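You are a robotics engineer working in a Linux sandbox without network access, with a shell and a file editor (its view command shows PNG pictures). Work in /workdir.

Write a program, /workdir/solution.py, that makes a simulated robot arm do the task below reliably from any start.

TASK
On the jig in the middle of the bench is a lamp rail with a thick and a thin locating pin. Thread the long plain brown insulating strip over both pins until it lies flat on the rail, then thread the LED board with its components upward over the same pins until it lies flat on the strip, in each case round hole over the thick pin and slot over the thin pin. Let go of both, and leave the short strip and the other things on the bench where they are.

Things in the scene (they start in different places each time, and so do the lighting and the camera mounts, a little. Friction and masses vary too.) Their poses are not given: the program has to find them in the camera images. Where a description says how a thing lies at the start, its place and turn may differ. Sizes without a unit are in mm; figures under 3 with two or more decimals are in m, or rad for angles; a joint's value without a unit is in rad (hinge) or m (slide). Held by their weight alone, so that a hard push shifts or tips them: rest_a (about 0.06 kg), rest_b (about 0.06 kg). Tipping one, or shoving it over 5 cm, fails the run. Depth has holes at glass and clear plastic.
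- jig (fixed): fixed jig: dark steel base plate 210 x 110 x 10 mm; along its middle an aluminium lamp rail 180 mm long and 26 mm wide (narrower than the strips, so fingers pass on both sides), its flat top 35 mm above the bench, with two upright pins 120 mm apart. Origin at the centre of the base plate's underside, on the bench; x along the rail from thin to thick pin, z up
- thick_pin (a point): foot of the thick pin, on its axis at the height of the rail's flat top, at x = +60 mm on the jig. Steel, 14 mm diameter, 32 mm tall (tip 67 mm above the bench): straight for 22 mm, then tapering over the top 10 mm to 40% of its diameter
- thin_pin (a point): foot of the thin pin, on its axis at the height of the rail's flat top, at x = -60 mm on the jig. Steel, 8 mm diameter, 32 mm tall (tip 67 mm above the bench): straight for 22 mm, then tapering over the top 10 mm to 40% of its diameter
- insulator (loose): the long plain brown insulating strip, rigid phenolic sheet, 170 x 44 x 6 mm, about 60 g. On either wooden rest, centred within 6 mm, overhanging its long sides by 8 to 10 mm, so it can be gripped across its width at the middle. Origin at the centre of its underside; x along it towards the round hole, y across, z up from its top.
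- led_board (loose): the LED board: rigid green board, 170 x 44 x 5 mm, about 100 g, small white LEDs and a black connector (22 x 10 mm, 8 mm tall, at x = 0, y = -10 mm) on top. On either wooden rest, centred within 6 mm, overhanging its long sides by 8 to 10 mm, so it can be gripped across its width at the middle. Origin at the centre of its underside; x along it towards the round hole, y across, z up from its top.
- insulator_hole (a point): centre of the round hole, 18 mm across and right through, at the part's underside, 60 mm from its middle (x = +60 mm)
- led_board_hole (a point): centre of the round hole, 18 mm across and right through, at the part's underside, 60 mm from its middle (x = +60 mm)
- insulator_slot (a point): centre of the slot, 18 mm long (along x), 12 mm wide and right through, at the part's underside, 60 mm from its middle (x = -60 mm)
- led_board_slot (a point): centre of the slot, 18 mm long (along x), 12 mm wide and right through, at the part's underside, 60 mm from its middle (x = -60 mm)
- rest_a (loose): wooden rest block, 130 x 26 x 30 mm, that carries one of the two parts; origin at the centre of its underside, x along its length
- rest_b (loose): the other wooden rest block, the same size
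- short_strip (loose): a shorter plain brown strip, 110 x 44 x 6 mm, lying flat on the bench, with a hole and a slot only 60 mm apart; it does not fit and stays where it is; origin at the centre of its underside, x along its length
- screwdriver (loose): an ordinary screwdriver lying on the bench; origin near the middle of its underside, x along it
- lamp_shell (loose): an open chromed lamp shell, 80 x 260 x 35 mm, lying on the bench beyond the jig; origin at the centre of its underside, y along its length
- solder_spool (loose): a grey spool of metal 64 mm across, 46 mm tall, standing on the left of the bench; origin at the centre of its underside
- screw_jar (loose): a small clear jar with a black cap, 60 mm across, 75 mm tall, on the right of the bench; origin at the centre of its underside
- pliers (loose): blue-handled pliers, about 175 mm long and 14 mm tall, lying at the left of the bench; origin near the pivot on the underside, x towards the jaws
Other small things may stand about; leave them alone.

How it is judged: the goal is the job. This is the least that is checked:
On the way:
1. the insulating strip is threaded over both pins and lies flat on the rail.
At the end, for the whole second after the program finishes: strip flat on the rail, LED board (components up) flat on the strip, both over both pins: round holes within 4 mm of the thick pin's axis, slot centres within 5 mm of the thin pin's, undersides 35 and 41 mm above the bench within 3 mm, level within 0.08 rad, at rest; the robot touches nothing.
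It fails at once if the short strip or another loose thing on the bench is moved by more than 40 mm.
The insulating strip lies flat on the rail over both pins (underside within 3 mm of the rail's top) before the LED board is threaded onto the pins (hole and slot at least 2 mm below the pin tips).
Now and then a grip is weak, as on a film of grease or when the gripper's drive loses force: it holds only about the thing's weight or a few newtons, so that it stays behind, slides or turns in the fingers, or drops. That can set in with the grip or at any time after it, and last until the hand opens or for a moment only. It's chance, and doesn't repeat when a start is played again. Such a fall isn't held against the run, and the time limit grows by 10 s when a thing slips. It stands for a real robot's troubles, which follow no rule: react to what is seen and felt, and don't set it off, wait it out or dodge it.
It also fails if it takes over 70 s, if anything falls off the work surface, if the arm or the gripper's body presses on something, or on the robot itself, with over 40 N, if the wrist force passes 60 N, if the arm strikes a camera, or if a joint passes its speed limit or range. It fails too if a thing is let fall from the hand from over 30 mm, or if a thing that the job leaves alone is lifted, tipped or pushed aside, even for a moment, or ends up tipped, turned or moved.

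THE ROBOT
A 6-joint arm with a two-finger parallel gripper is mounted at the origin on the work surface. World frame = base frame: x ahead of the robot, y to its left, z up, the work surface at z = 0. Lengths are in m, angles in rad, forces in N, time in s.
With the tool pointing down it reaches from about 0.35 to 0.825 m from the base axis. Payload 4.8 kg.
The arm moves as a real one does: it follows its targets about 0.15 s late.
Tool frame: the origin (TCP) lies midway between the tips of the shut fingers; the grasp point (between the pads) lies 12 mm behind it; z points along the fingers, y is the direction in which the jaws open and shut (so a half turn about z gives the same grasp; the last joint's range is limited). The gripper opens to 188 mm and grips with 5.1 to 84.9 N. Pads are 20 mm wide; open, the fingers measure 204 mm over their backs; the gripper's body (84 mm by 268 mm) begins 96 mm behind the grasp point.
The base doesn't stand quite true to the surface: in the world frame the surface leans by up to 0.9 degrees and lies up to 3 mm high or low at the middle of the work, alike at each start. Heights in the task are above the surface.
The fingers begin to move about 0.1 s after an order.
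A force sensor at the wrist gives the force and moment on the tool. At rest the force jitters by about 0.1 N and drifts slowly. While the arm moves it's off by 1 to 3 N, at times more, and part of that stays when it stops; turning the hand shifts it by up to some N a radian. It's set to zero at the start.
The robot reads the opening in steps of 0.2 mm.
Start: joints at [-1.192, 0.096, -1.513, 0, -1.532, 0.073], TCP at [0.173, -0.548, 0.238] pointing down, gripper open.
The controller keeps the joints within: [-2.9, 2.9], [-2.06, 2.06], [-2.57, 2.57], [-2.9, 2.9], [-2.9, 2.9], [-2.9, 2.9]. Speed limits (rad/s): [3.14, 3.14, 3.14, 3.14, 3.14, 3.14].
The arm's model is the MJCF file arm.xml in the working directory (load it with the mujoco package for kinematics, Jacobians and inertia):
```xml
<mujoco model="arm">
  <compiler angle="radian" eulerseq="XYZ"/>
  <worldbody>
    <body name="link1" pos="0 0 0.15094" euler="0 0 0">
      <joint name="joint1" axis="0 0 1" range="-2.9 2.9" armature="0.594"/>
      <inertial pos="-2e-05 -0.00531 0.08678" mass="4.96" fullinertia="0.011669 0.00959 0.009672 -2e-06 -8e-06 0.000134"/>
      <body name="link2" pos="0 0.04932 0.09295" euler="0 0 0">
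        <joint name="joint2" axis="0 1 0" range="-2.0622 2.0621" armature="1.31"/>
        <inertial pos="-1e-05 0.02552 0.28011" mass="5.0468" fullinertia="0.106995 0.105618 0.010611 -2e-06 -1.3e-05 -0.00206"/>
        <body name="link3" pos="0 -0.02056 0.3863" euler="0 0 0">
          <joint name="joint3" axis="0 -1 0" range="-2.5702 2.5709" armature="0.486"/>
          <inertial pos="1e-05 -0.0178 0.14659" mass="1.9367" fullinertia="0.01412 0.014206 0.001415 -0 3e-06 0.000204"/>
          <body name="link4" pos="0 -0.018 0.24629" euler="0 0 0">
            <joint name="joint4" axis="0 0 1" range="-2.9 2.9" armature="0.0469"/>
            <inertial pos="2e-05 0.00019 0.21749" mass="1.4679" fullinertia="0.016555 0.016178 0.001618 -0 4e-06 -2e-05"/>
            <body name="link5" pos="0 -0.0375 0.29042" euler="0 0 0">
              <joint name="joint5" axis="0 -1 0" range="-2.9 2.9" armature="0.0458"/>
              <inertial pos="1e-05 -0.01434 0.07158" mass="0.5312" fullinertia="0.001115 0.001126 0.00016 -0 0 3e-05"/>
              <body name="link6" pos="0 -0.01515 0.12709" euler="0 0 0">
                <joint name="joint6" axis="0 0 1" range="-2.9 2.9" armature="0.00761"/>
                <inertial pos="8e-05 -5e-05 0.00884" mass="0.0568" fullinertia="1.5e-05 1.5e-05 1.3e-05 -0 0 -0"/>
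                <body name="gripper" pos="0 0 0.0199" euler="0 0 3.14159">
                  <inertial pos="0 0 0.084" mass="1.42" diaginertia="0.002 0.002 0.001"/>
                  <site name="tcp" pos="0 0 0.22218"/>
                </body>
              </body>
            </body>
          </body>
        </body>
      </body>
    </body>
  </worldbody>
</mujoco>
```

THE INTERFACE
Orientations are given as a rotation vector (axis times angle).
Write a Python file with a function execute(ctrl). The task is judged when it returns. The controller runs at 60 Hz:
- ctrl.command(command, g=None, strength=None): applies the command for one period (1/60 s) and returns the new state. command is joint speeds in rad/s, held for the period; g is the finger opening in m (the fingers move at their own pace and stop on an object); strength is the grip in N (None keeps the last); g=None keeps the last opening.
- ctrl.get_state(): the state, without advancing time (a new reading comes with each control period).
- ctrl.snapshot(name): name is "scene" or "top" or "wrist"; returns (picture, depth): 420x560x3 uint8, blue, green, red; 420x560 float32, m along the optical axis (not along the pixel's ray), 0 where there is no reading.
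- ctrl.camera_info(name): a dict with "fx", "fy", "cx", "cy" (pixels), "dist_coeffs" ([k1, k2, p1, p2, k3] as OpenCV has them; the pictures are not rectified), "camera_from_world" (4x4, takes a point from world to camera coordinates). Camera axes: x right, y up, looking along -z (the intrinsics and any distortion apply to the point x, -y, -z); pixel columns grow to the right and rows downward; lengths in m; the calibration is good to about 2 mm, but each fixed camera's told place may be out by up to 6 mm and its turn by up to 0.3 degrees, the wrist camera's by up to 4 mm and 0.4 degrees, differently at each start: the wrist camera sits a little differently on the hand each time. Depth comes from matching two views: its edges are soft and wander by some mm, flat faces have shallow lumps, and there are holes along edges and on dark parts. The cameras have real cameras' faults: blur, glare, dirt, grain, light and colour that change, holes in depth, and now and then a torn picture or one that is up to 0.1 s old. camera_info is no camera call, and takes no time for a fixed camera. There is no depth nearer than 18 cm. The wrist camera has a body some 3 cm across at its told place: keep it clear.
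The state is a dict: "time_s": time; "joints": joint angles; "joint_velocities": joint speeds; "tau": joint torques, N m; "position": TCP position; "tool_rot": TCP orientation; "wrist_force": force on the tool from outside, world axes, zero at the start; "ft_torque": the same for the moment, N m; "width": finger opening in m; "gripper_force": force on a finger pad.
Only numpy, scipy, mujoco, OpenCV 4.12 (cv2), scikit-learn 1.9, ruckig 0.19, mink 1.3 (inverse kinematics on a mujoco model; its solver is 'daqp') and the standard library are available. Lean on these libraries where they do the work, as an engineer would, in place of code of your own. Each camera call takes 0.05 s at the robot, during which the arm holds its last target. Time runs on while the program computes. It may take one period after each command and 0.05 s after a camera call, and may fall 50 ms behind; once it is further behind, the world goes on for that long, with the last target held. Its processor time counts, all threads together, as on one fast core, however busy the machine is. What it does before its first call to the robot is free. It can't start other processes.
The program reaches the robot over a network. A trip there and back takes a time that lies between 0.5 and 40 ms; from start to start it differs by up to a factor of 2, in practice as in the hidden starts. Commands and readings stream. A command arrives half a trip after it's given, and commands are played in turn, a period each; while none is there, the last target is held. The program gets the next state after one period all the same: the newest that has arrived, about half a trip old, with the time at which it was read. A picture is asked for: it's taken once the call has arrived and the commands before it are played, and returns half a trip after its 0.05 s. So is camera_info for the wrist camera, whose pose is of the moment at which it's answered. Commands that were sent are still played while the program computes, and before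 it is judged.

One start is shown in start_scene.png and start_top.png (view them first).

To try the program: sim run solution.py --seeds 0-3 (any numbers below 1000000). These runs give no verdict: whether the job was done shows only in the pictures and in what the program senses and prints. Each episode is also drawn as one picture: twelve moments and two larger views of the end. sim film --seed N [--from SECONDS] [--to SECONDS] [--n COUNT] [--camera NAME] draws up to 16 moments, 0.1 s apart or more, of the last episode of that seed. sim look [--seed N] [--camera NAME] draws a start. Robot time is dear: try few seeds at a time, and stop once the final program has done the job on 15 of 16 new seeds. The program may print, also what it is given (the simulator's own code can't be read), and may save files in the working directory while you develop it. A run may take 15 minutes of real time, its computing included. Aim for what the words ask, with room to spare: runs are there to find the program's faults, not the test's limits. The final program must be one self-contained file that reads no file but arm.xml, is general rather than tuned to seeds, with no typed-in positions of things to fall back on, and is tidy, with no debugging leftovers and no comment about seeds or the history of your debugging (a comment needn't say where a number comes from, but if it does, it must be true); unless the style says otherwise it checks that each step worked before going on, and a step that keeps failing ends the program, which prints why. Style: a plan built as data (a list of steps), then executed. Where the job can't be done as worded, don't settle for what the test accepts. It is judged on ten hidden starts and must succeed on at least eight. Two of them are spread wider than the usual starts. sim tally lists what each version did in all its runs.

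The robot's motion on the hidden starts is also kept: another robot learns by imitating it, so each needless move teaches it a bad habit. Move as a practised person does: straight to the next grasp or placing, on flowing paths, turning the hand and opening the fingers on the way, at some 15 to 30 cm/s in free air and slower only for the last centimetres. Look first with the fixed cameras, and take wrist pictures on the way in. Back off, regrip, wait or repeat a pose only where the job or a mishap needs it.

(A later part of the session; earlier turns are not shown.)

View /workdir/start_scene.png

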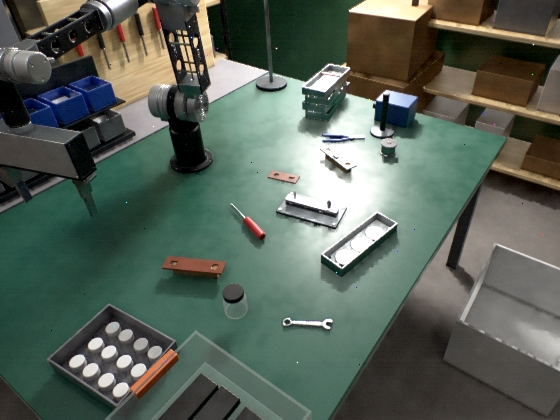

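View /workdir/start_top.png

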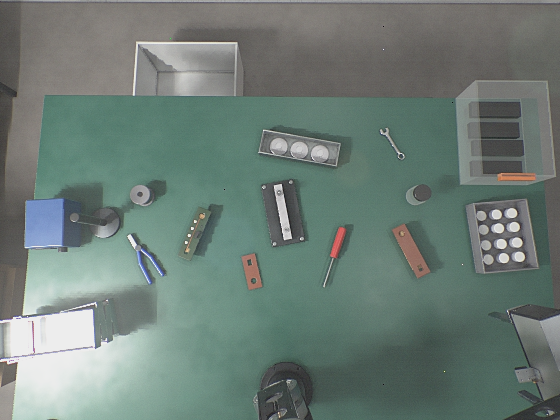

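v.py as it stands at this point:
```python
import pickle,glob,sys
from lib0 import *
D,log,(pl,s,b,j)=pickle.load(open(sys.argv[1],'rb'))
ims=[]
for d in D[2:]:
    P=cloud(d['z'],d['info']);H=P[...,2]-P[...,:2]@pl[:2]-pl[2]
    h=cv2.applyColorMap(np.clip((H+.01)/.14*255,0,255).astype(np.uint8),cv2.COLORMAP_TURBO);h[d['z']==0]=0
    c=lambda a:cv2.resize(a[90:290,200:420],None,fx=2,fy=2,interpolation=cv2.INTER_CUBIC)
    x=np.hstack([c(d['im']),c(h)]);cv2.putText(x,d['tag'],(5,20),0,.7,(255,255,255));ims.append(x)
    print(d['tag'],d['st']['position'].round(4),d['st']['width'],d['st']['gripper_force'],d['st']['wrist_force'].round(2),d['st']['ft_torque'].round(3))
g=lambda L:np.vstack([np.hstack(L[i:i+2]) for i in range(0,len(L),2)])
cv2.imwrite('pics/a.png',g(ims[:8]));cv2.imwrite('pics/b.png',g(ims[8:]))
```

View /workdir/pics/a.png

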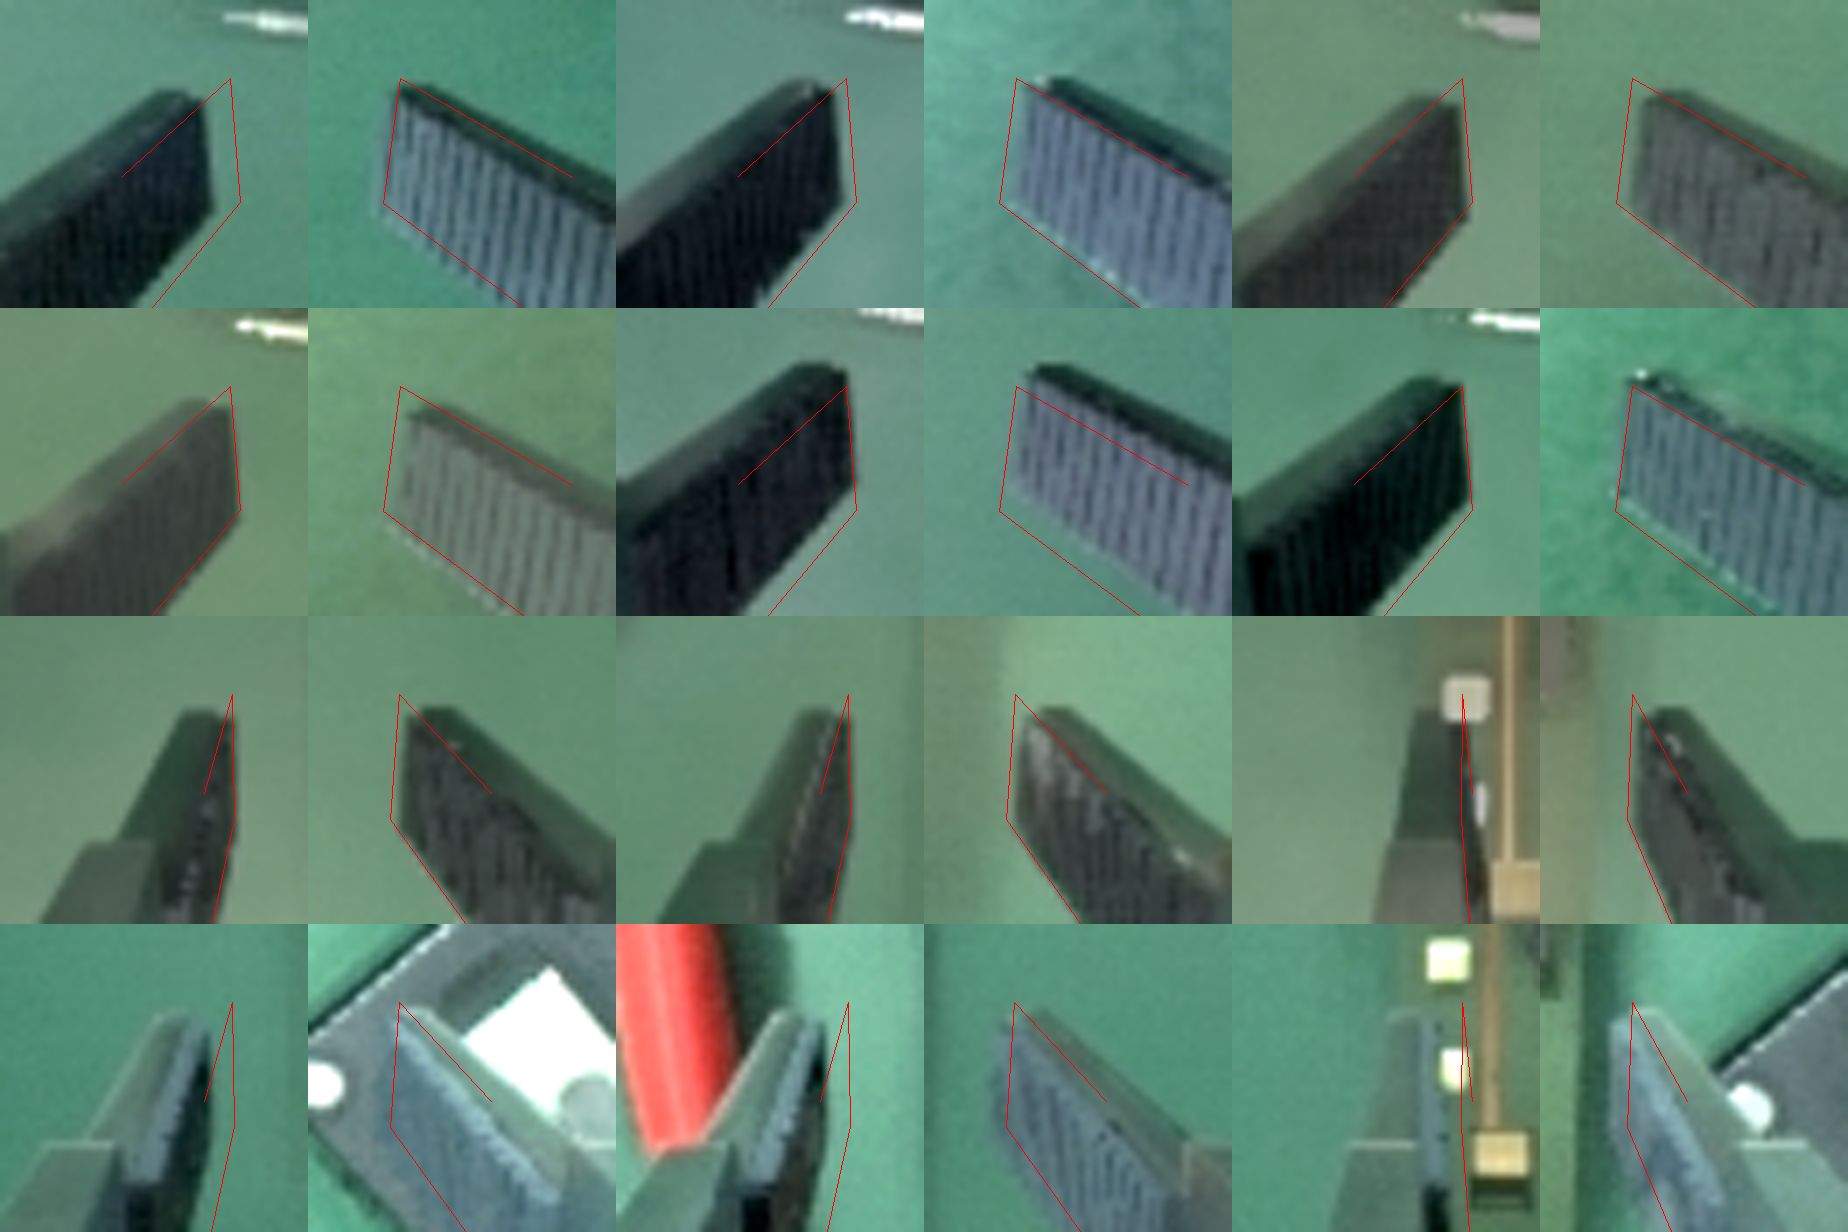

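```bash
cd /workdir; cat > plot.py <<'E'
import cv2,numpy as np
def plot(t,series,path,W=1800,H=170):
    out=[]
    for name,Y,lim in series:
        Y=np.asarray(Y).reshape(len(t),-1);im=np.full((H,W,3),255,np.uint8)
        lo,hi=lim if lim else (Y.min(),Y.max()+1e-9)
        X=(t-t[0])/(t[-1]-t[0])*(W-1)
        for s in range(int(t[0])+1,int(t[-1])+1):
            x=int((s-t[0])/(t[-1]-t[0])*(W-1));cv2.line(im,(x,0),(x,H),(225,225,225));cv2.putText(im,str(s),(x,H-3),0,.35,(0,0,0))
        y0=int((hi)/(hi-lo)*(H-1));cv2.line(im,(0,y0),(W,y0),(180,180,180))
        for k in range(Y.shape[1]):
            cv2.polylines(im,[np.c_[X,np.clip((hi-Y[:,k])/(hi-lo),0,1)*(H-1)].astype(np.int32)],False,[(0,0,220),(0,160,0),(220,0,0),(0,0,0)][k%4],1,cv2.LINE_AA)
        cv2.putText(im,'%s [%.3g,%.3g]'%(name,lo,hi),(5,14),0,.5,(0,0,0));im[-1]=0;out.append(im)
    cv2.imwrite(path,np.vstack(out))
E
cat > v4.py <<'E'
import pickle,numpy as np
from plot import plot
D,log,_=pickle.load(open('data/q3016.pkl','rb'));log=log[:1300]
t=np.array([l[2]['time_s'] for l in log]);qc=np.array([l[1] for l in log]);q=np.array([l[2]['joints'] for l in log])
qc=qc-log[0][1]+[-1.192, 0.096, -1.513, 0, -1.532, 0.073]
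qd=np.stack([np.interp(t-.163,t,qc[:,k]) for k in range(6)],1)
plot(t,[('v',np.gradient(qc[:,:3],t,axis=0),None),('e1',(q-qd)[:,0]*1e3,(-10,10)),('e23',(q-qd)[:,1:3]*1e3,(-10,10)),('e456',(q-qd)[:,3:]*1e3,(-10,10)),('tau1',[l[2]['tau'][0] for l in log],None),('F',[l[2]['wrist_force'] for l in log],None),('w',[l[2]['width'] for l in log],None)],'pics/a.png')
E
python v4.py
```

View /workdir/pics/a.png

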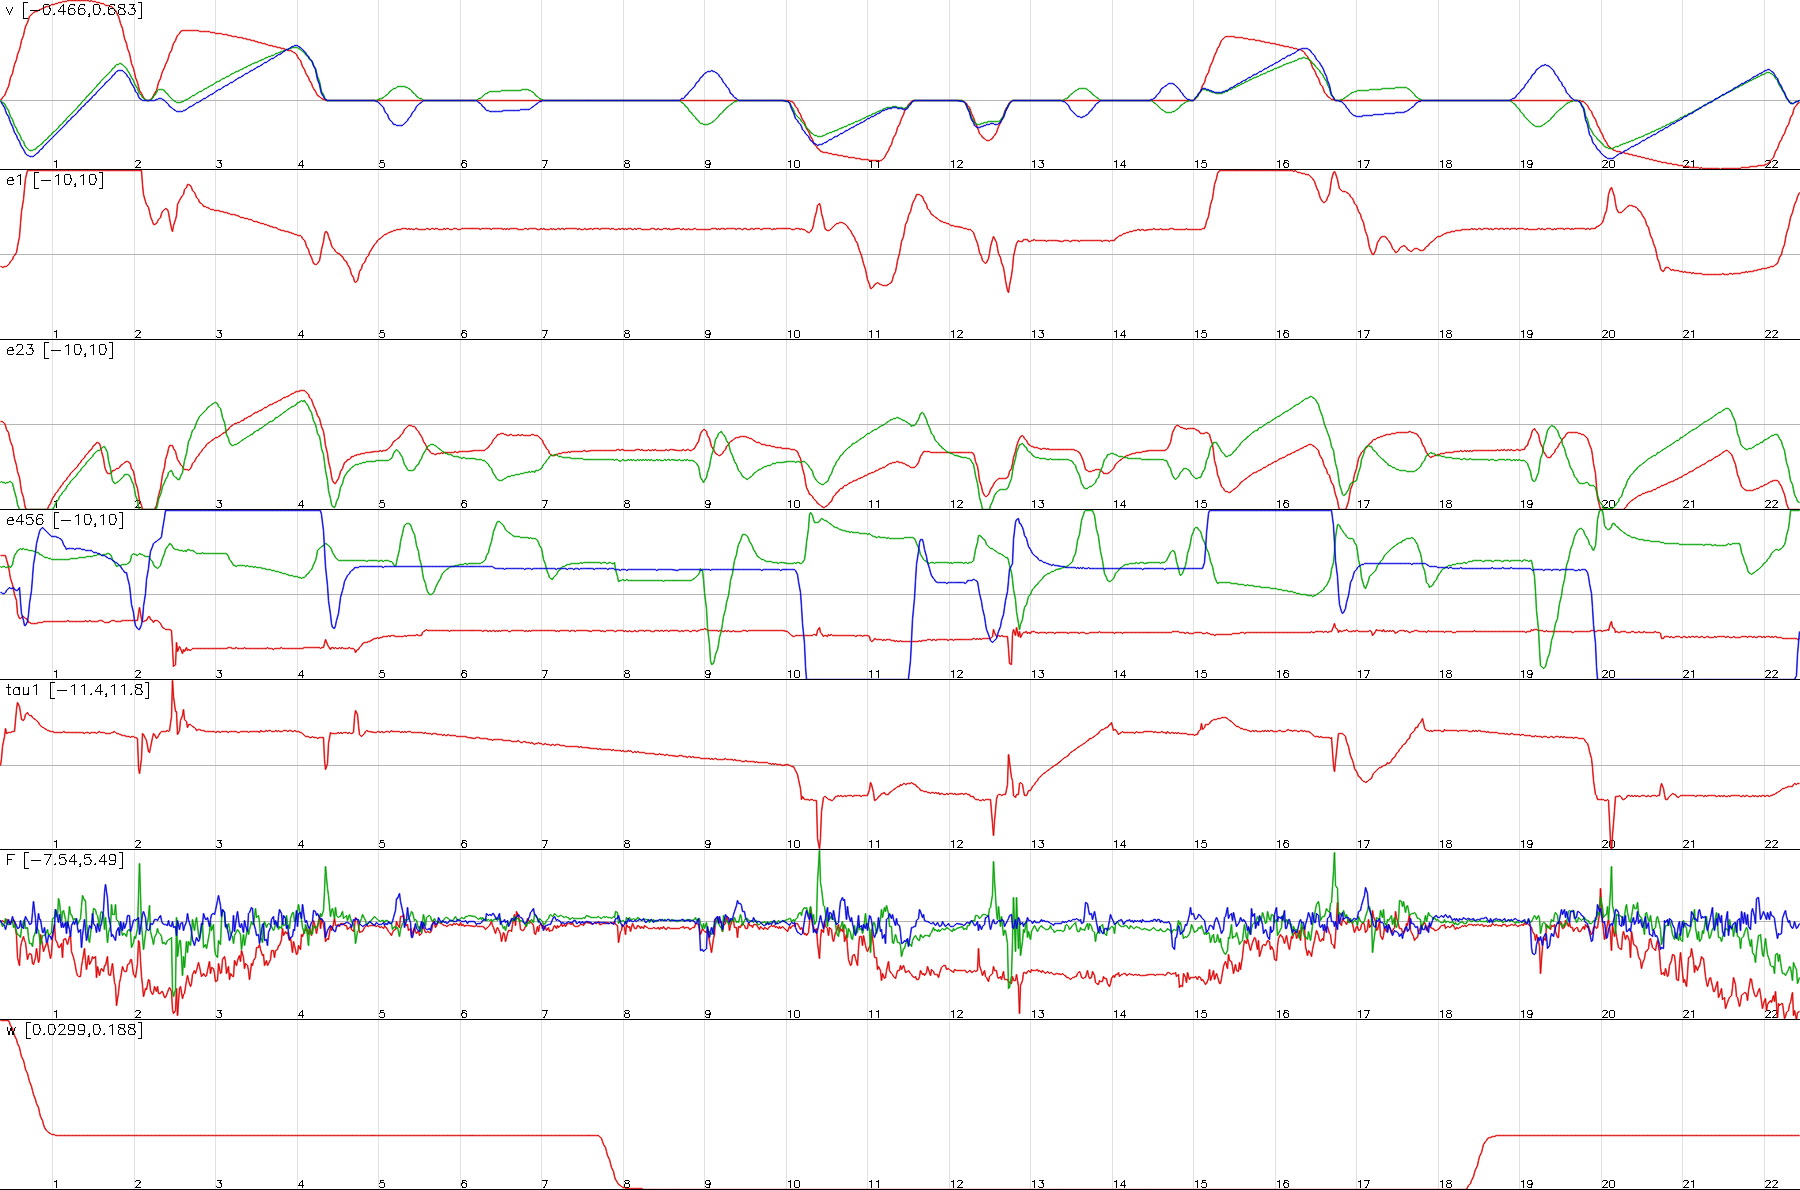

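```bash
cd /workdir; cat > solution.py <<'E'
"""Thread the insulating strip and then the LED board over the two pins of the jig.

The top camera finds the jig and both parts. The wrist camera, calibrated on the finger
pads, measures each part on the way in, and then sees the held part and the jig in one
picture, so that its own errors cancel. The job is the list PLAN at the end of the file.

Poses are 4x4 matrices, lengths are in m. A part's frame lies at the centre of its top face.
"""
from dataclasses import dataclass
from typing import Callable, NamedTuple, Optional

import cv2
import mink
import mujoco
import numpy as np
import ruckig
from scipy.spatial.transform import Rotation

cv2.setNumThreads(1)

# The things
PART_LENGTH, PART_WIDTH = 0.170, 0.044
HOLE_X, HOLE_RADIUS, SLOT_SIZE = 0.060, 0.009, (0.018, 0.012)
PLATE_SIZE, PLATE_TOP = (0.210, 0.110), 0.010
RAIL_SIZE, RAIL_TOP = (0.180, 0.026), 0.035
PIN_TOP, REST_TOP = 0.067, 0.030

# The robot
DT = 1 / 60
LAG = 0.15
START_JOINTS = np.array([-1.192, 0.096, -1.513, 0.0, -1.532, 0.073])
WRIST_TURN = 2.72        # usable turn of the hand either way from the arm's own direction
PAD_WIDTH, FINGER_THICKNESS = 0.020, 0.008
WIDE_OPEN = 0.188

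# The way of working
TRAVEL_SPEED, LIFT_SPEED, THREAD_SPEED, TOUCH_SPEED = 0.28, 0.18, 0.04, 0.008
GRIP_FORCE = 40.0
GRIP_OPENING = 0.036     # narrower than a part, too wide to catch the board's connector
OPENINGS = (0.072, 0.058)
LOOK_HEIGHT = 0.080      # fingertips above a part, from where the wrist camera sees all of it
SEARCH_HEIGHT = 0.150
HOVER_GAP = 0.014        # held part above the pin tips for the last look
CLEARANCE = 0.020
MAX_TILT = 0.6
MAX_MISHAPS = 5


@dataclass(frozen=True)
class Part:
    name: str
    thickness: float
    seat: float          # height of its underside when it is in place
    overreach: float     # how far the fingertips should reach below its underside
    brown: bool


STRIP = Part("insulating strip", 0.006, RAIL_TOP, 0.006, True)
# The strip below is as wide as the board, so fingers that reached lower would land on it.
BOARD = Part("LED board", 0.005, RAIL_TOP + STRIP.thickness, 0.0007, False)


class Mishap(Exception):
    """A step did not work; `resume` is the step from which to go on, if there is one."""

    def __init__(self, reason, resume=None):
        super().__init__(reason)
        self.resume = resume


# ---------------------------------------------------------------- geometry

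def make_pose(position=(0, 0, 0), turn=(0, 0, 0)):
    pose = np.eye(4)
    pose[:3, :3] = Rotation.from_rotvec(turn).as_matrix()
    pose[:3, 3] = position
    return pose


def raised(pose, height):
    return pose @ make_pose((0, 0, height))


def apply(pose, points):
    return points @ pose[:3, :3].T + pose[:3, 3]


def inverse(pose):
    return np.linalg.inv(pose)


def heading(pose):
    return np.arctan2(pose[1, 0], pose[0, 0])


def tilt(pose):
    return np.arccos(min(abs(pose[2, 2]), 1.0))


def wrap(angle):
    return (angle + np.pi) % (2 * np.pi) - np.pi


def wrist_turn(pose):
    """Turn of a pose's x axis from the direction in which the arm reaches out to it."""
    return wrap(heading(pose) - np.arctan2(pose[1, 3], pose[0, 3]))


HALF_TURN = make_pose(turn=(0, 0, np.pi))
DOWN = make_pose(turn=(np.pi, 0, 0))


def robust_solve(matrix, values, scales):
    """Least squares, reweighted to ignore residuals beyond each of `scales` in turn."""
    weights = np.ones(len(values))
    ridge = 1e-9 * np.eye(matrix.shape[1])
    for scale in (*scales, scales[-1]):
        weighted = matrix.T * weights
        solution = np.linalg.solve(weighted @ matrix + ridge, weighted @ values)
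        residuals = values - matrix @ solution
        weights = 1 / (1 + (residuals / scale) ** 2) ** 2
    return solution, residuals


def lay_on(pose, points, scales=(0.008, 0.004, 0.002, 0.0015)):
    """`pose`, moved along its z axis and tilted so as to lie in the plane of most `points`."""
    local = apply(inverse(pose), points[::len(points) // 2500 + 1])
    (a, b, c), _ = robust_solve(np.c_[local[:, :2], np.ones(len(local))], local[:, 2], scales)
    slope = max(np.hypot(a, b), 1e-9)
    return pose @ make_pose((0, 0, c), np.array([b, -a, 0]) * np.arctan(slope) / slope)


def on_plane(plane, x, y, yaw, height=0.0):
    """The pose `height` above the plane z = 0 of the frame `plane`, at a place in the world."""
    z = plane[2, 3] - plane[:2, 2] @ ([x, y] - plane[:2, 3]) / plane[2, 2]
    pose = plane @ make_pose(turn=(0, 0, yaw - heading(plane)))
    pose[:3, 3] = x, y, z + height
    return pose


def placed_on(plane, pose):
    return on_plane(plane, pose[0, 3], pose[1, 3], heading(pose))


# ---------------------------------------------------------------- outlines
# An outline has a row for each point on an edge: the point, the direction of the edge, the
# direction away from the material, and the height of the wall below the edge.

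def line(start, end, outward, wall=0.0, spacing=0.003):
    start, end = np.array(start, float), np.array(end, float)
    length = np.linalg.norm(end - start)
    points = np.linspace(start, end, max(int(length / spacing), 3))
    return np.c_[points, np.tile([*(end - start) / length, *outward, wall], (len(points), 1))]


def rectangle(size, z, wall, x=0.0, sign=1):
    a, b = size[0] / 2, size[1] / 2
    corner = 0.002
    sides = [line((x - a + corner, s * b, z), (x + a - corner, s * b, z), (0, s * sign, 0), wall)
             for s in (-1, 1)]
    ends = [line((x + s * a, corner - b, z), (x + s * a, b - corner, z), (s * sign, 0, 0), wall,
                 0.002) for s in (-1, 1)]
    return np.vstack(sides + ends)


def part_rim(part):
    return rectangle((PART_LENGTH, PART_WIDTH), 0.0, part.thickness)


def part_openings(part):
    angles = np.linspace(0, 2 * np.pi, 24, endpoint=False)
    c, s, o = np.cos(angles), np.sin(angles), np.zeros(24)
    hole = np.c_[HOLE_X + HOLE_RADIUS * c, HOLE_RADIUS * s, o, -s, c, o, -c, -s, o,
                 o + part.thickness]
    return np.vstack([hole, rectangle(SLOT_SIZE, 0.0, part.thickness, -HOLE_X, -1)])


def pad_outline(opening):
    """The edges of the finger pads that the wrist camera sees against the bench."""
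    a, lines = PAD_WIDTH / 2, []
    for side in (-1, 1):
        y = side * opening / 2
        lines.append(line((0.003 - a, y, 0), (a - 0.003, y, 0), (0, 0, 1), spacing=0.001))
        lines.append(line((-a, y, -0.004), (-a, y, -0.030), (-1, 0, 0), spacing=0.002))
    return np.vstack(lines)


PLATE_OUTLINE = rectangle(PLATE_SIZE, PLATE_TOP, PLATE_TOP)
JIG_OUTLINE = np.vstack([PLATE_OUTLINE, rectangle(RAIL_SIZE, RAIL_TOP, RAIL_TOP - PLATE_TOP)])


# ---------------------------------------------------------------- seeing

class View:
    """A picture with its depth, from a camera without distortion (top or wrist)."""

    def __init__(self, picture, depth, info, pose):
        self.info, self.pose, self.from_world = info, pose, inverse(pose)
        self.picture = picture
        self.colour = cv2.cvtColor(picture, cv2.COLOR_BGR2Lab).astype(np.float32)
        known = cv2.blur((depth > 0).astype(np.float32), (5, 5))
        filled = cv2.blur(depth, (5, 5)) / np.maximum(known, 0.1) * (known > 0.5)
        self.depth = np.where(depth > 0, depth, filled)
        right = (np.arange(depth.shape[1], dtype=np.float32) - info["cx"]) / info["fx"]
        up = (info["cy"] - np.arange(depth.shape[0], dtype=np.float32)[:, None]) / info["fy"]
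        # Pixels without depth fall on the camera itself, and so count as hidden.
        local = np.dstack([right * self.depth, up * self.depth, -self.depth]).astype(np.float32)
        self.points = cv2.transform(local, pose[:3])

    def project(self, points):
        local, i = apply(self.from_world, points), self.info
        return np.stack([i["cx"] - i["fx"] * local[..., 0] / local[..., 2],
                         i["cy"] + i["fy"] * local[..., 1] / local[..., 2]], -1)

    def cloud(self, frame, step=2):
        """Points with a depth reading, in the coordinates of `frame`."""
        points = np.ascontiguousarray(self.points[::step, ::step])
        return cv2.transform(points, inverse(frame)[:3])[self.depth[::step, ::step] > 0]

    def heights(self, frame):
        return cv2.transform(self.points, inverse(frame)[2:3])

    def bench(self, guess, radius):
        """`guess`, laid onto the bench as seen within `radius` of it."""
        local = self.cloud(guess, 4)
        near = (abs(local[:, 2]) < 0.025) & (np.hypot(local[:, 0], local[:, 1]) < radius)
        if near.sum() < 200:
            return None
        return lay_on(guess, apply(guess, local[near]), (0.008, 0.004, 0.003, 0.003, 0.003))


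def sample(image, pixels, interpolation=cv2.INTER_LINEAR):
    return cv2.remap(image, pixels.astype(np.float32), None, interpolation,
                     borderMode=cv2.BORDER_REPLICATE)


def unit(vectors):
    return vectors / np.linalg.norm(vectors, axis=-1, keepdims=True)


class Edges(NamedTuple):
    points: np.ndarray       # in the thing's frame
    across: np.ndarray       # direction of search in the picture
    offsets: np.ndarray      # of the edges found, in pixels
    strengths: np.ndarray
    seen: np.ndarray


def find_edges(view, pose, outline, reach, cue):
    """Look for each edge of an outline up to `reach` pixels from where `pose` puts it.

    `cue` is "depth" (a step down), "colour" (where depth shows the edge is not hidden) or
    "silhouette" (colour alone).
    """
    points, along, outward = outline[:, :3].copy(), outline[:, 3:6], outline[:, 6:9]
    to_camera = apply(inverse(pose), view.pose[:3, 3]) - points
    distance = np.linalg.norm(to_camera, axis=1)
    facing = np.sum(to_camera * outward, axis=1) / distance
    wall = outline[:, 9] * (facing > 0)
    seen = wall * facing / distance * view.info["fx"] < 2.5
    points[:, 2] -= wall / 2

    pixels = view.project(apply(pose, points))
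    tangent = unit(view.project(apply(pose, points + 1e-3 * along)) - pixels)
    across = tangent[:, ::-1] * [1, -1]
    beside = view.project(apply(pose, points + 1e-3 * outward)) - pixels
    across *= np.where(np.sum(across * beside, axis=1) < 0, -1, 1)[:, None]
    steps = np.arange(-reach - 1, reach + 1.1, 0.5)
    probes = pixels[:, None] + steps[:, None] * across[:, None]

    above = apply(inverse(pose), sample(view.points, probes, cv2.INTER_NEAREST))[..., 2]
    above -= outline[:, 2:3]
    noise = 0.014 * distance[:, None]
    if cue == "depth":
        drop = np.clip(-above / np.maximum(0.8 * outline[:, 9:], 0.004), 0, 1)
        drop[above > noise] = np.nan
        strength = np.nan_to_num(drop[:, 4:] - drop[:, :-4])
        strength = np.pad(cv2.blur(strength, (3, 1)), ((0, 0), (1, 1)))
        least = 0.25
    else:
        profile = sum(sample(view.colour, probes + k * tangent[:, None]) for k in (-1, 0, 1)) / 3
        strength = np.linalg.norm((profile[:, 2:] - profile[:, :-2]) * [1, 2, 2], axis=-1)
        least = 3.0
        if cue == "colour":
            seen &= (above < noise).all(axis=1) & (above[:, 0] > -1.5 * noise[:, 0])

    inner = steps[2:-2]
    best = np.argmax(strength[:, 1:-1] * (1 - 0.4 * (inner / reach) ** 2), axis=1)
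    before, peak, after = (strength[np.arange(len(best)), best + k] for k in range(3))
    shift = (after - before) / np.maximum(2 * (2 * peak - before - after), 1e-6)
    offsets = inner[best] + 0.5 * np.clip(shift, -1, 1)
    return Edges(points, across, offsets, peak, seen & (peak > least))


def fit_outline(view, pose, outline, passes, free=(0, 1, 5)):
    """Move `pose` until its outline lies on the edges in the view; None if they don't agree.

    `passes` lists (cue, reach); `free` picks from x, y, z and the turns about them.
    """
    for cue, reach in passes:
        edges = find_edges(view, pose, outline, reach, cue)
        points, across = edges.points[edges.seen], edges.across[edges.seen]
        if len(points) < 12:
            return None
        pixels = view.project(apply(pose, points))
        nudges = [make_pose(*np.split(1e-4 * np.eye(6)[k], 2)) for k in free]
        jacobian = np.stack([np.sum((view.project(apply(pose @ nudge, points)) - pixels) * across, 1)
                             for nudge in nudges], axis=1) / 1e-4
        move = np.zeros(6)
        move[list(free)], residuals = robust_solve(jacobian, edges.offsets[edges.seen],
                                                   np.geomspace(reach, 1.0, 5))
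        pose = pose @ make_pose(move[:3], move[3:])
    agree = abs(residuals) < 1.0
    support = np.sum(outline[edges.seen][agree, 6:8] ** 2, axis=0)
    return pose if agree.mean() > 0.55 and support.min() >= 6 else None


def calibrate_mount(view, hand, opening):
    """Pose of the wrist camera on the hand, corrected by where it sees the finger pads."""
    passes = [("silhouette", 7), ("silhouette", 4), ("silhouette", 2)]
    seen = fit_outline(view, hand, pad_outline(opening), passes, free=(0, 1, 2))
    if seen is None or np.linalg.norm(seen[:3, 3] - hand[:3, 3]) > 0.009:
        return None
    return inverse(seen) @ view.pose


class Survey:
    """What the top camera shows before the arm moves: bench, jig, parts and obstacles."""

    CELL = 0.004

    def __init__(self, view):
        self.bench = view.bench(make_pose((0.55, 0, 0)), 0.4)
        if self.bench is None:
            raise Mishap("the top camera does not show the bench", survey)
        self.x, self.y = np.meshgrid(np.arange(0.22, 0.92, self.CELL),
                                     np.arange(-0.64, 0.64, self.CELL), indexing="ij")
        level = on_plane(self.bench, 0, 0, 0, RAIL_TOP)
        pixels = view.project(apply(level, np.dstack([self.x, self.y, 0 * self.x])))
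        self.height = sample(view.heights(self.bench), pixels, cv2.INTER_NEAREST)
        self.known = sample(view.depth, pixels, cv2.INTER_NEAREST) > 0
        self.colour = sample(view.colour, pixels)
        self.obstacles = cv2.medianBlur(self.height * (self.height < 0.2), 3)

        bars = self.raised_bars()
        if len(bars) < 3:
            raise Mishap("the top camera does not show the jig and both parts", survey)
        bars = sorted(bars[:3], key=lambda bar: bar[1][1])
        strip = bars.pop()
        board, rail = sorted(bars, key=lambda bar: bar[1][0])
        passes = [("colour", 2), ("colour", 1.5)]
        self.parts = {}
        for part, (pose, _) in ((STRIP, strip), (BOARD, board)):
            pose = raised(pose, REST_TOP + part.thickness)
            fitted = fit_outline(view, pose, part_rim(part), passes)
            self.parts[part] = pose if fitted is None else fitted
        jig = fit_outline(view, rail[0], JIG_OUTLINE, passes)
        if jig is None:
            raise Mishap("the top camera does not show the jig's outline", survey)
        self.jig = max(jig, jig @ HALF_TURN, key=lambda pose: self.pin_bulk(view, pose))

    def raised_bars(self):
        """Free-standing bars the size of the rail or a part on its rest: (pose, colour)."""
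        high = np.where(self.known, np.clip((self.height - 0.012) / 0.014, 0, 1), 0.5)
        high = np.where(self.known & (self.height > 0.06), 0.5, high).astype(np.float32)
        a, b = np.mgrid[-28:29, -28:29] * self.CELL
        yaws, scores = np.radians(np.arange(-90, 90, 4)), []
        for yaw in yaws:
            u, v = self.distances(a, b, yaw)
            core = (u < 0.083) & (v < 0.013)
            moat = (u < 0.106) & (v < 0.042) & ((u > 0.092) | (v > 0.026))
            scores.append(cv2.filter2D(high, -1, np.float32(core / core.sum() - moat / moat.sum())))
        scores = np.array(scores)
        best, bars = scores.max(axis=0), []
        while best.max() > 0.7:
            cell = np.unravel_index(best.argmax(), best.shape)
            x, y, yaw = self.x[cell], self.y[cell], yaws[scores[:, cell[0], cell[1]].argmax()]
            u, v = self.distances(self.x - x, self.y - y, yaw)
            colour = np.median(self.colour[(u < 0.08) & (v < 0.01)], axis=0)
            bars.append((on_plane(self.bench, x, y, yaw), colour))
            best[(u < 0.12) & (v < 0.04)] = 0
        return bars

    @staticmethod
    def distances(x, y, yaw):
        c, s = np.cos(yaw), np.sin(yaw)
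        return abs(c * x + s * y), abs(c * y - s * x)

    @staticmethod
    def pin_bulk(view, jig):
        """How much stands out, in height and in shade, where `jig` has its thick pin."""
        grid = np.moveaxis(np.mgrid[-2:3, -2:3, 0:1], 0, -1)[:, :, 0] * 0.0025
        pin = view.project(apply(jig, grid + [HOLE_X, 0, RAIL_TOP + 0.012]))
        rail = view.project(apply(jig, grid + [HOLE_X - 0.025, 0, RAIL_TOP]))
        rise = np.minimum(sample(view.heights(jig), pin), PIN_TOP).mean() - RAIL_TOP
        shade = 1 - sample(view.colour, pin)[..., 0].mean() / sample(view.colour, rail)[..., 0].mean()
        return rise / (PIN_TOP - RAIL_TOP) + shade

    def tallest(self, start, end, radius):
        """World height of the tallest thing within `radius` of a straight way."""
        way = end[:2] - start[:2]
        x, y = self.x - start[0], self.y - start[1]
        share = np.clip((x * way[0] + y * way[1]) / (way @ way + 1e-9), 0, 1)
        near = np.hypot(x - share * way[0], y - share * way[1]) < radius
        bench = max(on_plane(self.bench, *p[:2], 0)[2, 3] for p in (start, end))
        return bench + self.obstacles[near].max(initial=PIN_TOP)


def fit_part(view, part, guess, reach):
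    """Pose of a part whose top face lies in the plane of `guess`, near it."""
    pose = fit_outline(view, guess, part_rim(part), [("depth", reach), ("depth", 4)])
    outline = np.vstack([part_rim(part), part_openings(part)])
    return fit_outline(view, guess if pose is None else pose, outline,
                       [("colour", 3), ("colour", 2)])


def track_part(view, part, guess):
    """Pose of a part that should be at `guess`, but may have slid or tipped about its middle."""
    local = view.cloud(guess)
    x, y, z = abs(local).T
    face = (x < 0.05) & (y < 0.016) & (z < 0.015 + 0.7 * x)
    if face.sum() < 150:
        return None
    pose = lay_on(guess, apply(guess, local[face]), (0.015, 0.008, 0.004, 0.002, 0.0015))
    return fit_part(view, part, pose, 12)


def flat_faces(view, bench):
    """Smooth faces above the bench with the size of a part: (pose, colour)."""
    height = cv2.GaussianBlur(view.heights(bench), (0, 0), 1.0)
    slope = np.hypot(*(cv2.Sobel(height, -1, *order) / 8 for order in ((1, 0), (0, 1))))
    smooth = (slope < 0.8 * view.depth / view.info["fx"]) & (height > 0.003) & (height < 0.11)
    smooth = cv2.morphologyEx(smooth.astype(np.uint8), cv2.MORPH_OPEN, np.ones((3, 3)))
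    count, labels, stats, _ = cv2.connectedComponentsWithStats(smooth, connectivity=4)
    for label in range(1, count):
        left, top, width, rows, area = stats[label]
        if not 500 < area < 12000:
            continue
        box = np.s_[top:top + rows, left:left + width]
        region = labels[box] == label
        points = view.points[box][region][::2]
        plane = lay_on(make_pose(points.mean(axis=0)), points)
        local = apply(inverse(plane), points)
        centre, size, angle = cv2.minAreaRect(np.float32(local[abs(local[:, 2]) < 0.003, :2]))
        if 0.135 < max(size) < 0.185 and 0.030 < min(size) < 0.054:
            yaw = np.radians(angle if size[0] > size[1] else angle + 90)
            yield (plane @ make_pose((*centre, 0), (0, 0, yaw)),
                   np.median(view.colour[box][region], axis=0))


def opening_contrast(view, part, pose):
    """How well the sides of the round hole and of the slot show where `pose` puts them."""
    outline = part_openings(part)
    edges = find_edges(view, pose, outline[abs(outline[:, 7]) > 0.85], 0.5, "silhouette")
    return np.sqrt(edges.strengths).mean()


def find_part(view, part, bench, near):
    """Pose of a part that lies in full view, with x towards its round hole; else None."""
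    faces = [pose for pose, colour in flat_faces(view, bench) if (colour[1] > 130) == part.brown]
    for face in sorted(faces, key=lambda pose: np.linalg.norm(pose[:2, 3] - near[:2, 3])):
        pose = fit_part(view, part, face, 12)
        if pose is not None:
            return max(pose, pose @ HALF_TURN, key=lambda p: opening_contrast(view, part, p))
    return None


def shows_underside(view, board):
    """Whether the LED board is seen to be flat where its connector should stand."""
    x, y, z = abs(view.cloud(board, 1)).T
    place = (x < 0.012) & (y > 0.005) & (y < 0.016) & (z < 0.012)
    expected = 0.024 * 0.022 * (view.info["fx"] / (view.pose[2, 3] - board[2, 3])) ** 2
    return place.sum() > 0.85 * expected and np.mean(z[place] > 0.0035) < 0.03


def choose_grasp(view, part, pose):
    """The grasp nearest the part's middle with room for the fingers: (hand pose, opening)."""
    x, y, z = view.cloud(pose).T
    for shift in (0, 0.015, -0.015, 0.03, -0.03, 0.045, -0.045):
        for opening in OPENINGS:
            lane = ((abs(x - shift) < PAD_WIDTH / 2 + 0.003) & (abs(y) > PART_WIDTH / 2 + 0.004)
                    & (abs(y) < opening / 2 + FINGER_THICKNESS + 0.002) & (z < 0.05))
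            floor = np.percentile(z[lane], 90) if lane.any() else -np.inf
            depth = min(part.thickness + part.overreach, -floor - 0.0003)
            if depth > 0.003:
                return pose @ make_pose((shift, 0, -depth)) @ DOWN, opening
    raise Mishap(f"there is no room for the fingers beside the {part.name}", recover)


def find_jig(view, guess):
    """Pose of the jig from the rim of its base plate, which shows around a held part."""
    bench = view.bench(guess, 0.25)
    if bench is None:
        return None
    pose = fit_outline(view, bench, PLATE_OUTLINE, [("depth", 12), ("depth", 4)])
    return fit_outline(view, bench if pose is None else pose, PLATE_OUTLINE,
                       [("colour", 3), ("colour", 2)])


# ---------------------------------------------------------------- moving

class Axes:
    """Jerk-limited motion of some coordinates towards a target that may change on the way."""

    def __init__(self, position, acceleration, jerk):
        count = len(position)
        self.generator = ruckig.Ruckig(count, DT)
        self.input, self.output = ruckig.InputParameter(count), ruckig.OutputParameter(count)
        self.input.synchronization = ruckig.Synchronization.Phase
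        self.input.max_acceleration, self.input.max_jerk = acceleration, jerk
        self.hold(position)

    @property
    def position(self):
        return np.array(self.input.current_position)

    def hold(self, position):
        self.input.current_position = list(position)
        self.input.current_velocity = self.input.current_acceleration = [0.0] * len(position)
        self.arrived = True

    def aim(self, target, speeds, end_speed=0.0, duration=None):
        self.input.target_position, self.input.max_velocity = list(target), list(speeds)
        self.input.target_velocity = [end_speed] * len(target)
        self.input.minimum_duration = duration
        self.arrived = False

    def advance(self):
        if not self.arrived:
            result = self.generator.update(self.input, self.output)
            self.output.pass_to_input(self.input)
            self.arrived = result != ruckig.Result.Working


class Arm:
    """Moves the hand. Height has a motion of its own, so lifts and descents blend into travel."""

    def __init__(self, ctrl, model):
        self.ctrl, self.state = ctrl, ctrl.get_state()
        # The joints sag at first; the controller's own targets are the nominal start.
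        joints = self.state["joints"]
        self.config = mink.Configuration(
            model, START_JOINTS if abs(joints - START_JOINTS).max() < 0.02 else joints)
        self.task = mink.FrameTask("tcp", "site", position_cost=1.0, orientation_cost=0.5)
        self.limits = [mink.ConfigurationLimit(model),
                       mink.VelocityLimit(model, {f"joint{k}": 2.4 for k in range(1, 7)})]
        start = self.config.get_transform_frame_to_world("tcp", "site").as_matrix()
        self.sideways = Axes(self.coordinates(start), [0.55, 0.55, 3, 2, 2], [2.5, 2.5, 15, 10, 10])
        self.upwards = Axes([start[2, 3]], [0.9], [7.0])
        self.opening, self.holding = None, False
        self.force, self.bias = np.zeros(3), np.zeros(3)
        info = ctrl.camera_info("wrist")
        self.lens, self.mount = info, inverse(self.pose) @ inverse(info["camera_from_world"])

    @staticmethod
    def coordinates(hand):
        """x, y, heading (within the wrist's range) and the two tilts of a hand pose."""
        _, pitch, roll = Rotation.from_matrix((hand @ DOWN)[:3, :3]).as_euler("ZYX")
        x, y = hand[:2, 3]
        yaw = np.arctan2(y, x) + np.clip(wrist_turn(hand), -WRIST_TURN, WRIST_TURN)
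        return np.array([x, y, yaw, *np.clip([pitch, roll], -MAX_TILT, MAX_TILT)])

    @property
    def pose(self):
        return make_pose(self.state["position"], self.state["tool_rot"])

    @property
    def target(self):
        x, y, *angles = self.sideways.position
        turn = Rotation.from_euler("ZYX", angles).as_rotvec()
        return make_pose((x, y, self.upwards.position[0]), turn) @ DOWN

    @property
    def load(self):
        """Force on the hand since the last `tare`."""
        return self.force - self.bias

    def tare(self):
        self.bias = self.force.copy()

    def tick(self):
        self.sideways.advance()
        self.upwards.advance()
        self.task.set_target(mink.SE3.from_matrix(self.target))
        speeds = mink.solve_ik(self.config, [self.task], DT, "daqp", 1e-8, limits=self.limits)
        self.config.integrate_inplace(speeds, DT)
        self.state = self.ctrl.command(speeds, self.opening, GRIP_FORCE)
        self.force += 0.4 * (self.state["wrist_force"] - self.force)
        if self.holding and self.state["width"] < PART_WIDTH - 0.004:
            self.holding = False
            raise Mishap("the part slipped out of the fingers", recover)

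    def run(self, done, timeout=8.0):
        """Keep moving until `done()`; False if the time ran out first."""
        for _ in range(round(timeout / DT)):
            if done():
                return True
            self.tick()
        return done()

    def aim_sideways(self, hand):
        goal = self.coordinates(hand)
        way = abs(goal - self.sideways.position)[:2] + 1e-4
        speeds = np.maximum(TRAVEL_SPEED * unit(way), 0.03)
        self.sideways.aim(goal, [*speeds, 1.4, 0.7, 0.7])

    def travel(self, hand, over):
        """Go to a pose in one arc that is no lower than `over` on the way."""
        start, end = self.upwards.position[0], hand[2, 3]
        distance = lambda: np.linalg.norm(hand[:2, 3] - self.sideways.position[:2])
        cruise = max(over, end)
        if start < cruise:
            self.upwards.aim([cruise], [LIFT_SPEED])
            self.run(lambda: self.upwards.position[0] > over - 0.035)
        else:
            self.upwards.aim([cruise], [LIFT_SPEED], duration=distance() / TRAVEL_SPEED + 0.5)
        self.aim_sideways(hand)
        if end < cruise:
            self.run(lambda: distance() < 0.025)
            self.upwards.aim([end], [LIFT_SPEED])
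        self.run(lambda: self.sideways.arrived and self.upwards.arrived)

    def lower(self, z, speed, limit, end_speed=0.0):
        """Lower the hand to `z`; stop and return True if it is pushed with over `limit` N."""
        pushed = lambda: self.load[2] > limit or np.hypot(*self.load[:2]) > 15.0
        end_speed *= self.upwards.position[0] > z + 0.001
        self.upwards.aim([z], [speed], -end_speed)
        self.run(lambda: self.upwards.arrived or pushed())
        if not end_speed:
            self.run(lambda: self.state["position"][2] < z + 0.0007 or pushed(), 2 * LAG)
        if pushed():
            self.upwards.hold([self.state["position"][2]])
            return True
        return False

    def settle(self, tolerance, timeout):
        """Let the lagging arm reach its target."""
        error = lambda: np.linalg.norm(self.state["position"][:2] - self.sideways.position[:2])
        self.run(lambda: self.sideways.arrived and error() < tolerance, timeout)

    def grip(self):
        """Close on a part; True if the fingers stopped firmly at its width."""
        self.opening = GRIP_OPENING
        self.run(lambda: self.state["gripper_force"] > 0.7 * GRIP_FORCE, 1.0)
        self.holding = (abs(self.state["width"] - PART_WIDTH) < 0.003
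                        and self.state["gripper_force"] > 0.3 * GRIP_FORCE)
        return self.holding

    def let_go(self, opening):
        self.opening, self.holding = opening, False
        self.run(lambda: self.state["width"] > PART_WIDTH + 0.005, 1.0)

    def look(self):
        """A wrist view, and the hand's pose when it was taken."""
        picture, depth = self.ctrl.snapshot("wrist")
        self.state = self.ctrl.get_state()
        hand = self.pose
        return View(picture, depth, self.lens, hand @ self.mount), hand


# ---------------------------------------------------------------- the steps

class Job:
    """What is known so far, shared by the steps."""

    def __init__(self, ctrl, model):
        self.ctrl, self.arm = ctrl, Arm(ctrl, model)
        self.map = None          # the Survey
        self.jig = None
        self.jig_measured = False
        self.places = {}         # where each part was last seen lying
        self.grasp = None        # hand pose for taking the part
        self.in_hand = None      # pose of the held part in the hand's frame

    def seat(self, part):
        return raised(self.jig, part.seat + part.thickness)

    def seated_hand(self, part):
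        return self.seat(part) @ inverse(self.in_hand)

    def is_seated(self, part, pose):
        error = inverse(self.seat(part)) @ pose
        holes = np.array([[HOLE_X, 0, 0], [-HOLE_X, 0, 0]])
        miss = apply(error, holes) - holes
        return abs(miss[:, :2]).max() < 0.005 and abs(miss[:, 2]).max() < 0.0025 and tilt(error) < 0.06

    def over(self, hand, radius):
        """Lowest safe height on the way to `hand`, for something `radius` wide."""
        return self.map.tallest(self.arm.state["position"], hand[:3, 3], radius) + CLEARANCE


def survey(job, _):
    """Find the jig and the parts from above."""
    info = job.ctrl.camera_info("top")
    job.map = Survey(View(*job.ctrl.snapshot("top"), info, inverse(info["camera_from_world"])))
    job.jig, job.places = job.map.jig, dict(job.map.parts)


def calibrate(job, _):
    """Find how the wrist camera sits on the hand."""
    for _ in range(2):
        mount = calibrate_mount(*job.arm.look(), job.arm.state["width"])
        if mount is not None:
            job.arm.mount = mount
            return
    print("finger pads not found in the wrist picture; using the camera's told place")


def approach(job, part):
    """Go above the part, measure it and choose the grasp."""
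    arm, place = job.arm, job.places[part]
    place = min(place, place @ HALF_TURN, key=lambda pose: abs(wrist_turn(pose)))
    above = raised(placed_on(job.map.bench, place), 0) @ DOWN
    above[2, 3] = place[2, 3] + LOOK_HEIGHT
    arm.opening = OPENINGS[0]
    arm.travel(above, job.over(above, 0.06))
    arm.settle(0.004, LAG)
    for _ in range(2):
        view, _ = arm.look()
        bench = view.bench(placed_on(job.map.bench, place), 0.25)
        pose = None if bench is None else find_part(view, part, bench, place)
        if pose is not None:
            break
    else:
        raise Mishap(f"the wrist camera does not show the {part.name}", recover)
    if part is BOARD and shows_underside(view, pose):
        raise Mishap("the LED board lies upside down, and this program cannot turn it over")
    if not job.jig_measured and np.allclose(job.places[part], job.map.parts[part]):
        # The top camera is out by nearly the same amount at the jig as at this part.
        job.jig = make_pose(pose[:3, 3] - place[:3, 3]) @ job.map.jig
    job.places[part] = pose

    turns = [turn for turn in (np.eye(4), HALF_TURN)
             if max(abs(wrist_turn(pose @ turn)), abs(wrist_turn(job.jig @ turn))) < WRIST_TURN]
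    if not turns:
        raise Mishap(f"the wrist cannot turn the {part.name} as far as the jig needs")
    turn = min(turns, key=lambda t: abs(wrap(heading(pose @ t) - heading(above))))
    job.grasp, arm.opening = choose_grasp(view, part, pose @ turn)


def grasp(job, part):
    """Come down around the part and close on it."""
    arm, z = job.arm, job.grasp[2, 3]
    arm.tare()
    arm.aim_sideways(job.grasp)
    arm.run(lambda: abs(arm.coordinates(job.grasp) - arm.sideways.position)[2:].max() < 0.1)
    if arm.lower(z + 0.016, LIFT_SPEED, 8.0, THREAD_SPEED) or arm.lower(z, THREAD_SPEED, 6.0):
        if arm.state["position"][2] > z + 0.002:
            raise Mishap(f"the fingers met something above the {part.name}", recover)
    if not arm.grip():
        raise Mishap(f"the fingers did not close firmly on the {part.name}", recover)
    job.in_hand = inverse(job.grasp) @ job.places[part]


def carry(job, part):
    """Lift the part and bring it above the pins."""
    hover = raised(job.jig, PIN_TOP + HOVER_GAP + part.thickness) @ inverse(job.in_hand)
    job.arm.travel(hover, job.over(hover, PART_LENGTH / 2 + 0.015))


def align(job, part):
    """Measure the held part and the jig in the same picture."""
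    job.arm.settle(0.004, LAG)
    for _ in range(3):
        view, hand = job.arm.look()
        held, jig = track_part(view, part, hand @ job.in_hand), find_jig(view, job.jig)
        if held is not None and jig is not None:
            job.in_hand, job.jig, job.jig_measured = inverse(hand) @ held, jig, True
            return
        job.arm.tick()
    raise Mishap(f"the {part.name if held is None else 'jig'} was not recognised", recover)


def thread(job, part):
    """Lower the part over the pins until it is felt to rest on its seat."""
    arm, hand = job.arm, job.seated_hand(part)
    rest = hand[2, 3]
    if part is BOARD:
        rest = max(rest, raised(job.jig, part.seat)[2, 3] + (job.jig[2, :2] @ (0, 0)))
    tips = hand[2, 3] + PIN_TOP - part.seat
    arm.aim_sideways(hand)
    arm.upwards.aim([tips + 0.003], [THREAD_SPEED])
    arm.settle(0.0012, 1.2)
    arm.tare()
    touched = (arm.lower(rest + 0.003, THREAD_SPEED, 5.0, TOUCH_SPEED)
               or arm.lower(rest - 0.003, TOUCH_SPEED, 2.5))
    if touched and arm.state["position"][2] > rest + 0.004:
        arm.upwards.aim([tips + HOVER_GAP], [LIFT_SPEED])
        arm.run(lambda: arm.upwards.arrived)
        raise Mishap(f"the {part.name} caught on a pin", align)


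def release(job, part):
    """Open the fingers and see that the part lies flat on both pins."""
    job.arm.let_go(OPENINGS[0])
    seat = job.seat(part)
    for _ in range(2):
        pose = track_part(job.arm.look()[0], part, seat)
        if pose is not None and job.is_seated(part, pose):
            print(f"the {part.name} is in place")
            return
    raise Mishap(f"the {part.name} does not lie flat on both pins", recover)


def recover(job, part):
    """After a mishap, open the hand and find where the part has come to lie."""
    arm = job.arm
    lost_at = arm.pose
    if arm.holding:
        home = job.places[part] @ inverse(job.in_hand)
        arm.travel(raised(home, -0.03), job.over(home, PART_LENGTH / 2))
        arm.tare()
        arm.lower(home[2, 3], THREAD_SPEED, 3.0)
        lost_at = home
    arm.let_go(OPENINGS[1])
    for place in (lost_at, job.places[part], job.jig):
        place = on_plane(job.map.bench, *place[:2, 3], heading(lost_at))
        above = place @ make_pose((-0.02, 0, SEARCH_HEIGHT)) @ DOWN
        arm.travel(above, job.over(above, 0.06))
        arm.settle(0.003, 2 * LAG)
        view, _ = arm.look()
        bench = view.bench(place, 0.25)
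        pose = None if bench is None else find_part(view, part, bench, place)
        if pose is not None:
            job.places[part] = pose
            return
    raise Mishap(f"the {part.name} cannot be found", recover)


def withdraw(job, _):
    """Lift the open hand clear of the pins."""
    arm = job.arm
    arm.upwards.aim([job.jig[2, 3] + PIN_TOP + 2 * CLEARANCE], [LIFT_SPEED])
    arm.run(lambda: arm.upwards.arrived)


# ---------------------------------------------------------------- the plan

class Step(NamedTuple):
    action: Callable
    part: Optional[Part] = None
    only_after_mishap: bool = False


PLAN = [Step(survey), Step(calibrate)]
for _part in (STRIP, BOARD):
    PLAN += [Step(recover, _part, only_after_mishap=True), Step(approach, _part),
             Step(grasp, _part), Step(carry, _part), Step(align, _part), Step(thread, _part),
             Step(release, _part)]
PLAN += [Step(withdraw)]


def execute(ctrl):
    model = mujoco.MjModel.from_xml_path("arm.xml")
    cv2.cvtColor(np.zeros((1, 1, 3), np.uint8), cv2.COLOR_BGR2Lab)   # builds its tables now
    job = Job(ctrl, model)
    index, mishaps = 0, {}
    while index < len(PLAN):
        step = PLAN[index]
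        try:
            step.action(job, step.part)
        except Mishap as mishap:
            print(f"{job.arm.state['time_s']:.1f} s, {step.action.__name__}: {mishap}")
            mishaps[step.part] = mishaps.get(step.part, 0) + 1
            if mishap.resume is None or mishaps[step.part] > MAX_MISHAPS:
                print(f"giving up: {mishap}")
                return
            index = [s[:2] for s in PLAN].index((mishap.resume, step.part))
            continue
        index += 1
        while index < len(PLAN) and PLAN[index].only_after_mishap:
            index += 1
    print("done")
E
cat > off.py <<'E'
import pickle,glob,time
from solution import *
np.set_printoptions(precision=2,suppress=True,linewidth=170)
def f(p): return None if p is None else np.r_[p[:3,3]*1e3,np.degrees(Rotation.from_matrix(p[:3,:3]).as_euler('ZYX'))]
mk=lambda im,z,i:View(im,z,i,inverse(i['camera_from_world']))
if __name__=='__main__':
  for fn in sorted(glob.glob('data/p*.pkl')):
    d=pickle.load(open(fn,'rb'));hand=make_pose(d['state']['position'],d['state']['tool_rot'])
    for k in(0,1):
        t=time.time();v=mk(*d['top'][k],d['top_info']);s=Survey(v);t=time.time()-t
        w=mk(*d['wrist'][k],d['wrist_info']);m=calibrate_mount(w,hand,d['state']['width'])
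        b=w.bench(make_pose((.25,-.45,0)),.3)
        dm=None if m is None else (m-inverse(hand)@w.pose)[:3,3]*1e3
        print(fn[5:8],'%.2f'%t,f(s.jig)[[0,1,3]],f(s.parts[STRIP])[[0,1,3]],f(s.parts[BOARD])[[0,1,3]],'%.2f %.2f'%(s.pin_bulk(v,s.jig),s.pin_bulk(v,s.jig@HALF_TURN)),dm,f(b)[2],f(b)[2]-dm[2])
  for fn in sorted(glob.glob('data/q*.pkl')):
    D=pickle.load(open(fn,'rb'))[0];s=Survey(mk(D[0]['im'],D[0]['z'],D[0]['info']))
    for d in D[1:]:
        t=time.time();v=mk(d['im'],d['z'],d['info']);hand=make_pose(d['st']['position'],d['st']['tool_rot']);tag=d['tag'];part=BOARD if 'board' in tag else STRIP
        if tag[5:] in('130','80') : b=v.bench(placed_on(s.bench,s.parts[part]),.25);r=f(find_part(v,part,b,s.parts[part]))
        elif 'jig' in tag: r=f(find_jig(v,s.jig)),f(fit_outline(v,find_jig(v,s.jig),JIG_OUTLINE[len(PLATE_OUTLINE):],[('colour',3),('colour',2)]))
        else: r=None
        h=track_part(v,part,hand@make_pose((0,0,-.006))@DOWN) if d['st']['gripper_force']>10 or tag[5:]=='28' else None
        print(tag.ljust(13),'%.3f'%(time.time()-t),r,None if h is None else f(DOWN@inverse(hand)@h))
E
python off.py
```

```text
Traceback (most recent call last):
  File "/workdir/off.py", line 14, in <module>
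    print(fn[5:8],'%.2f'%t,f(s.jig)[[0,1,3]],f(s.parts[STRIP])[[0,1,3]],f(s.parts[BOARD])[[0,1,3]],'%.2f %.2f'%(s.pin_bulk(v,s.jig),s.pin_bulk(v,s.jig@HALF_TURN)),dm,f(b)[2],f(b)[2]-dm[2])
                                                                                                                                                                                      ~~^^^
TypeError: 'NoneType' object is not subscriptable
```

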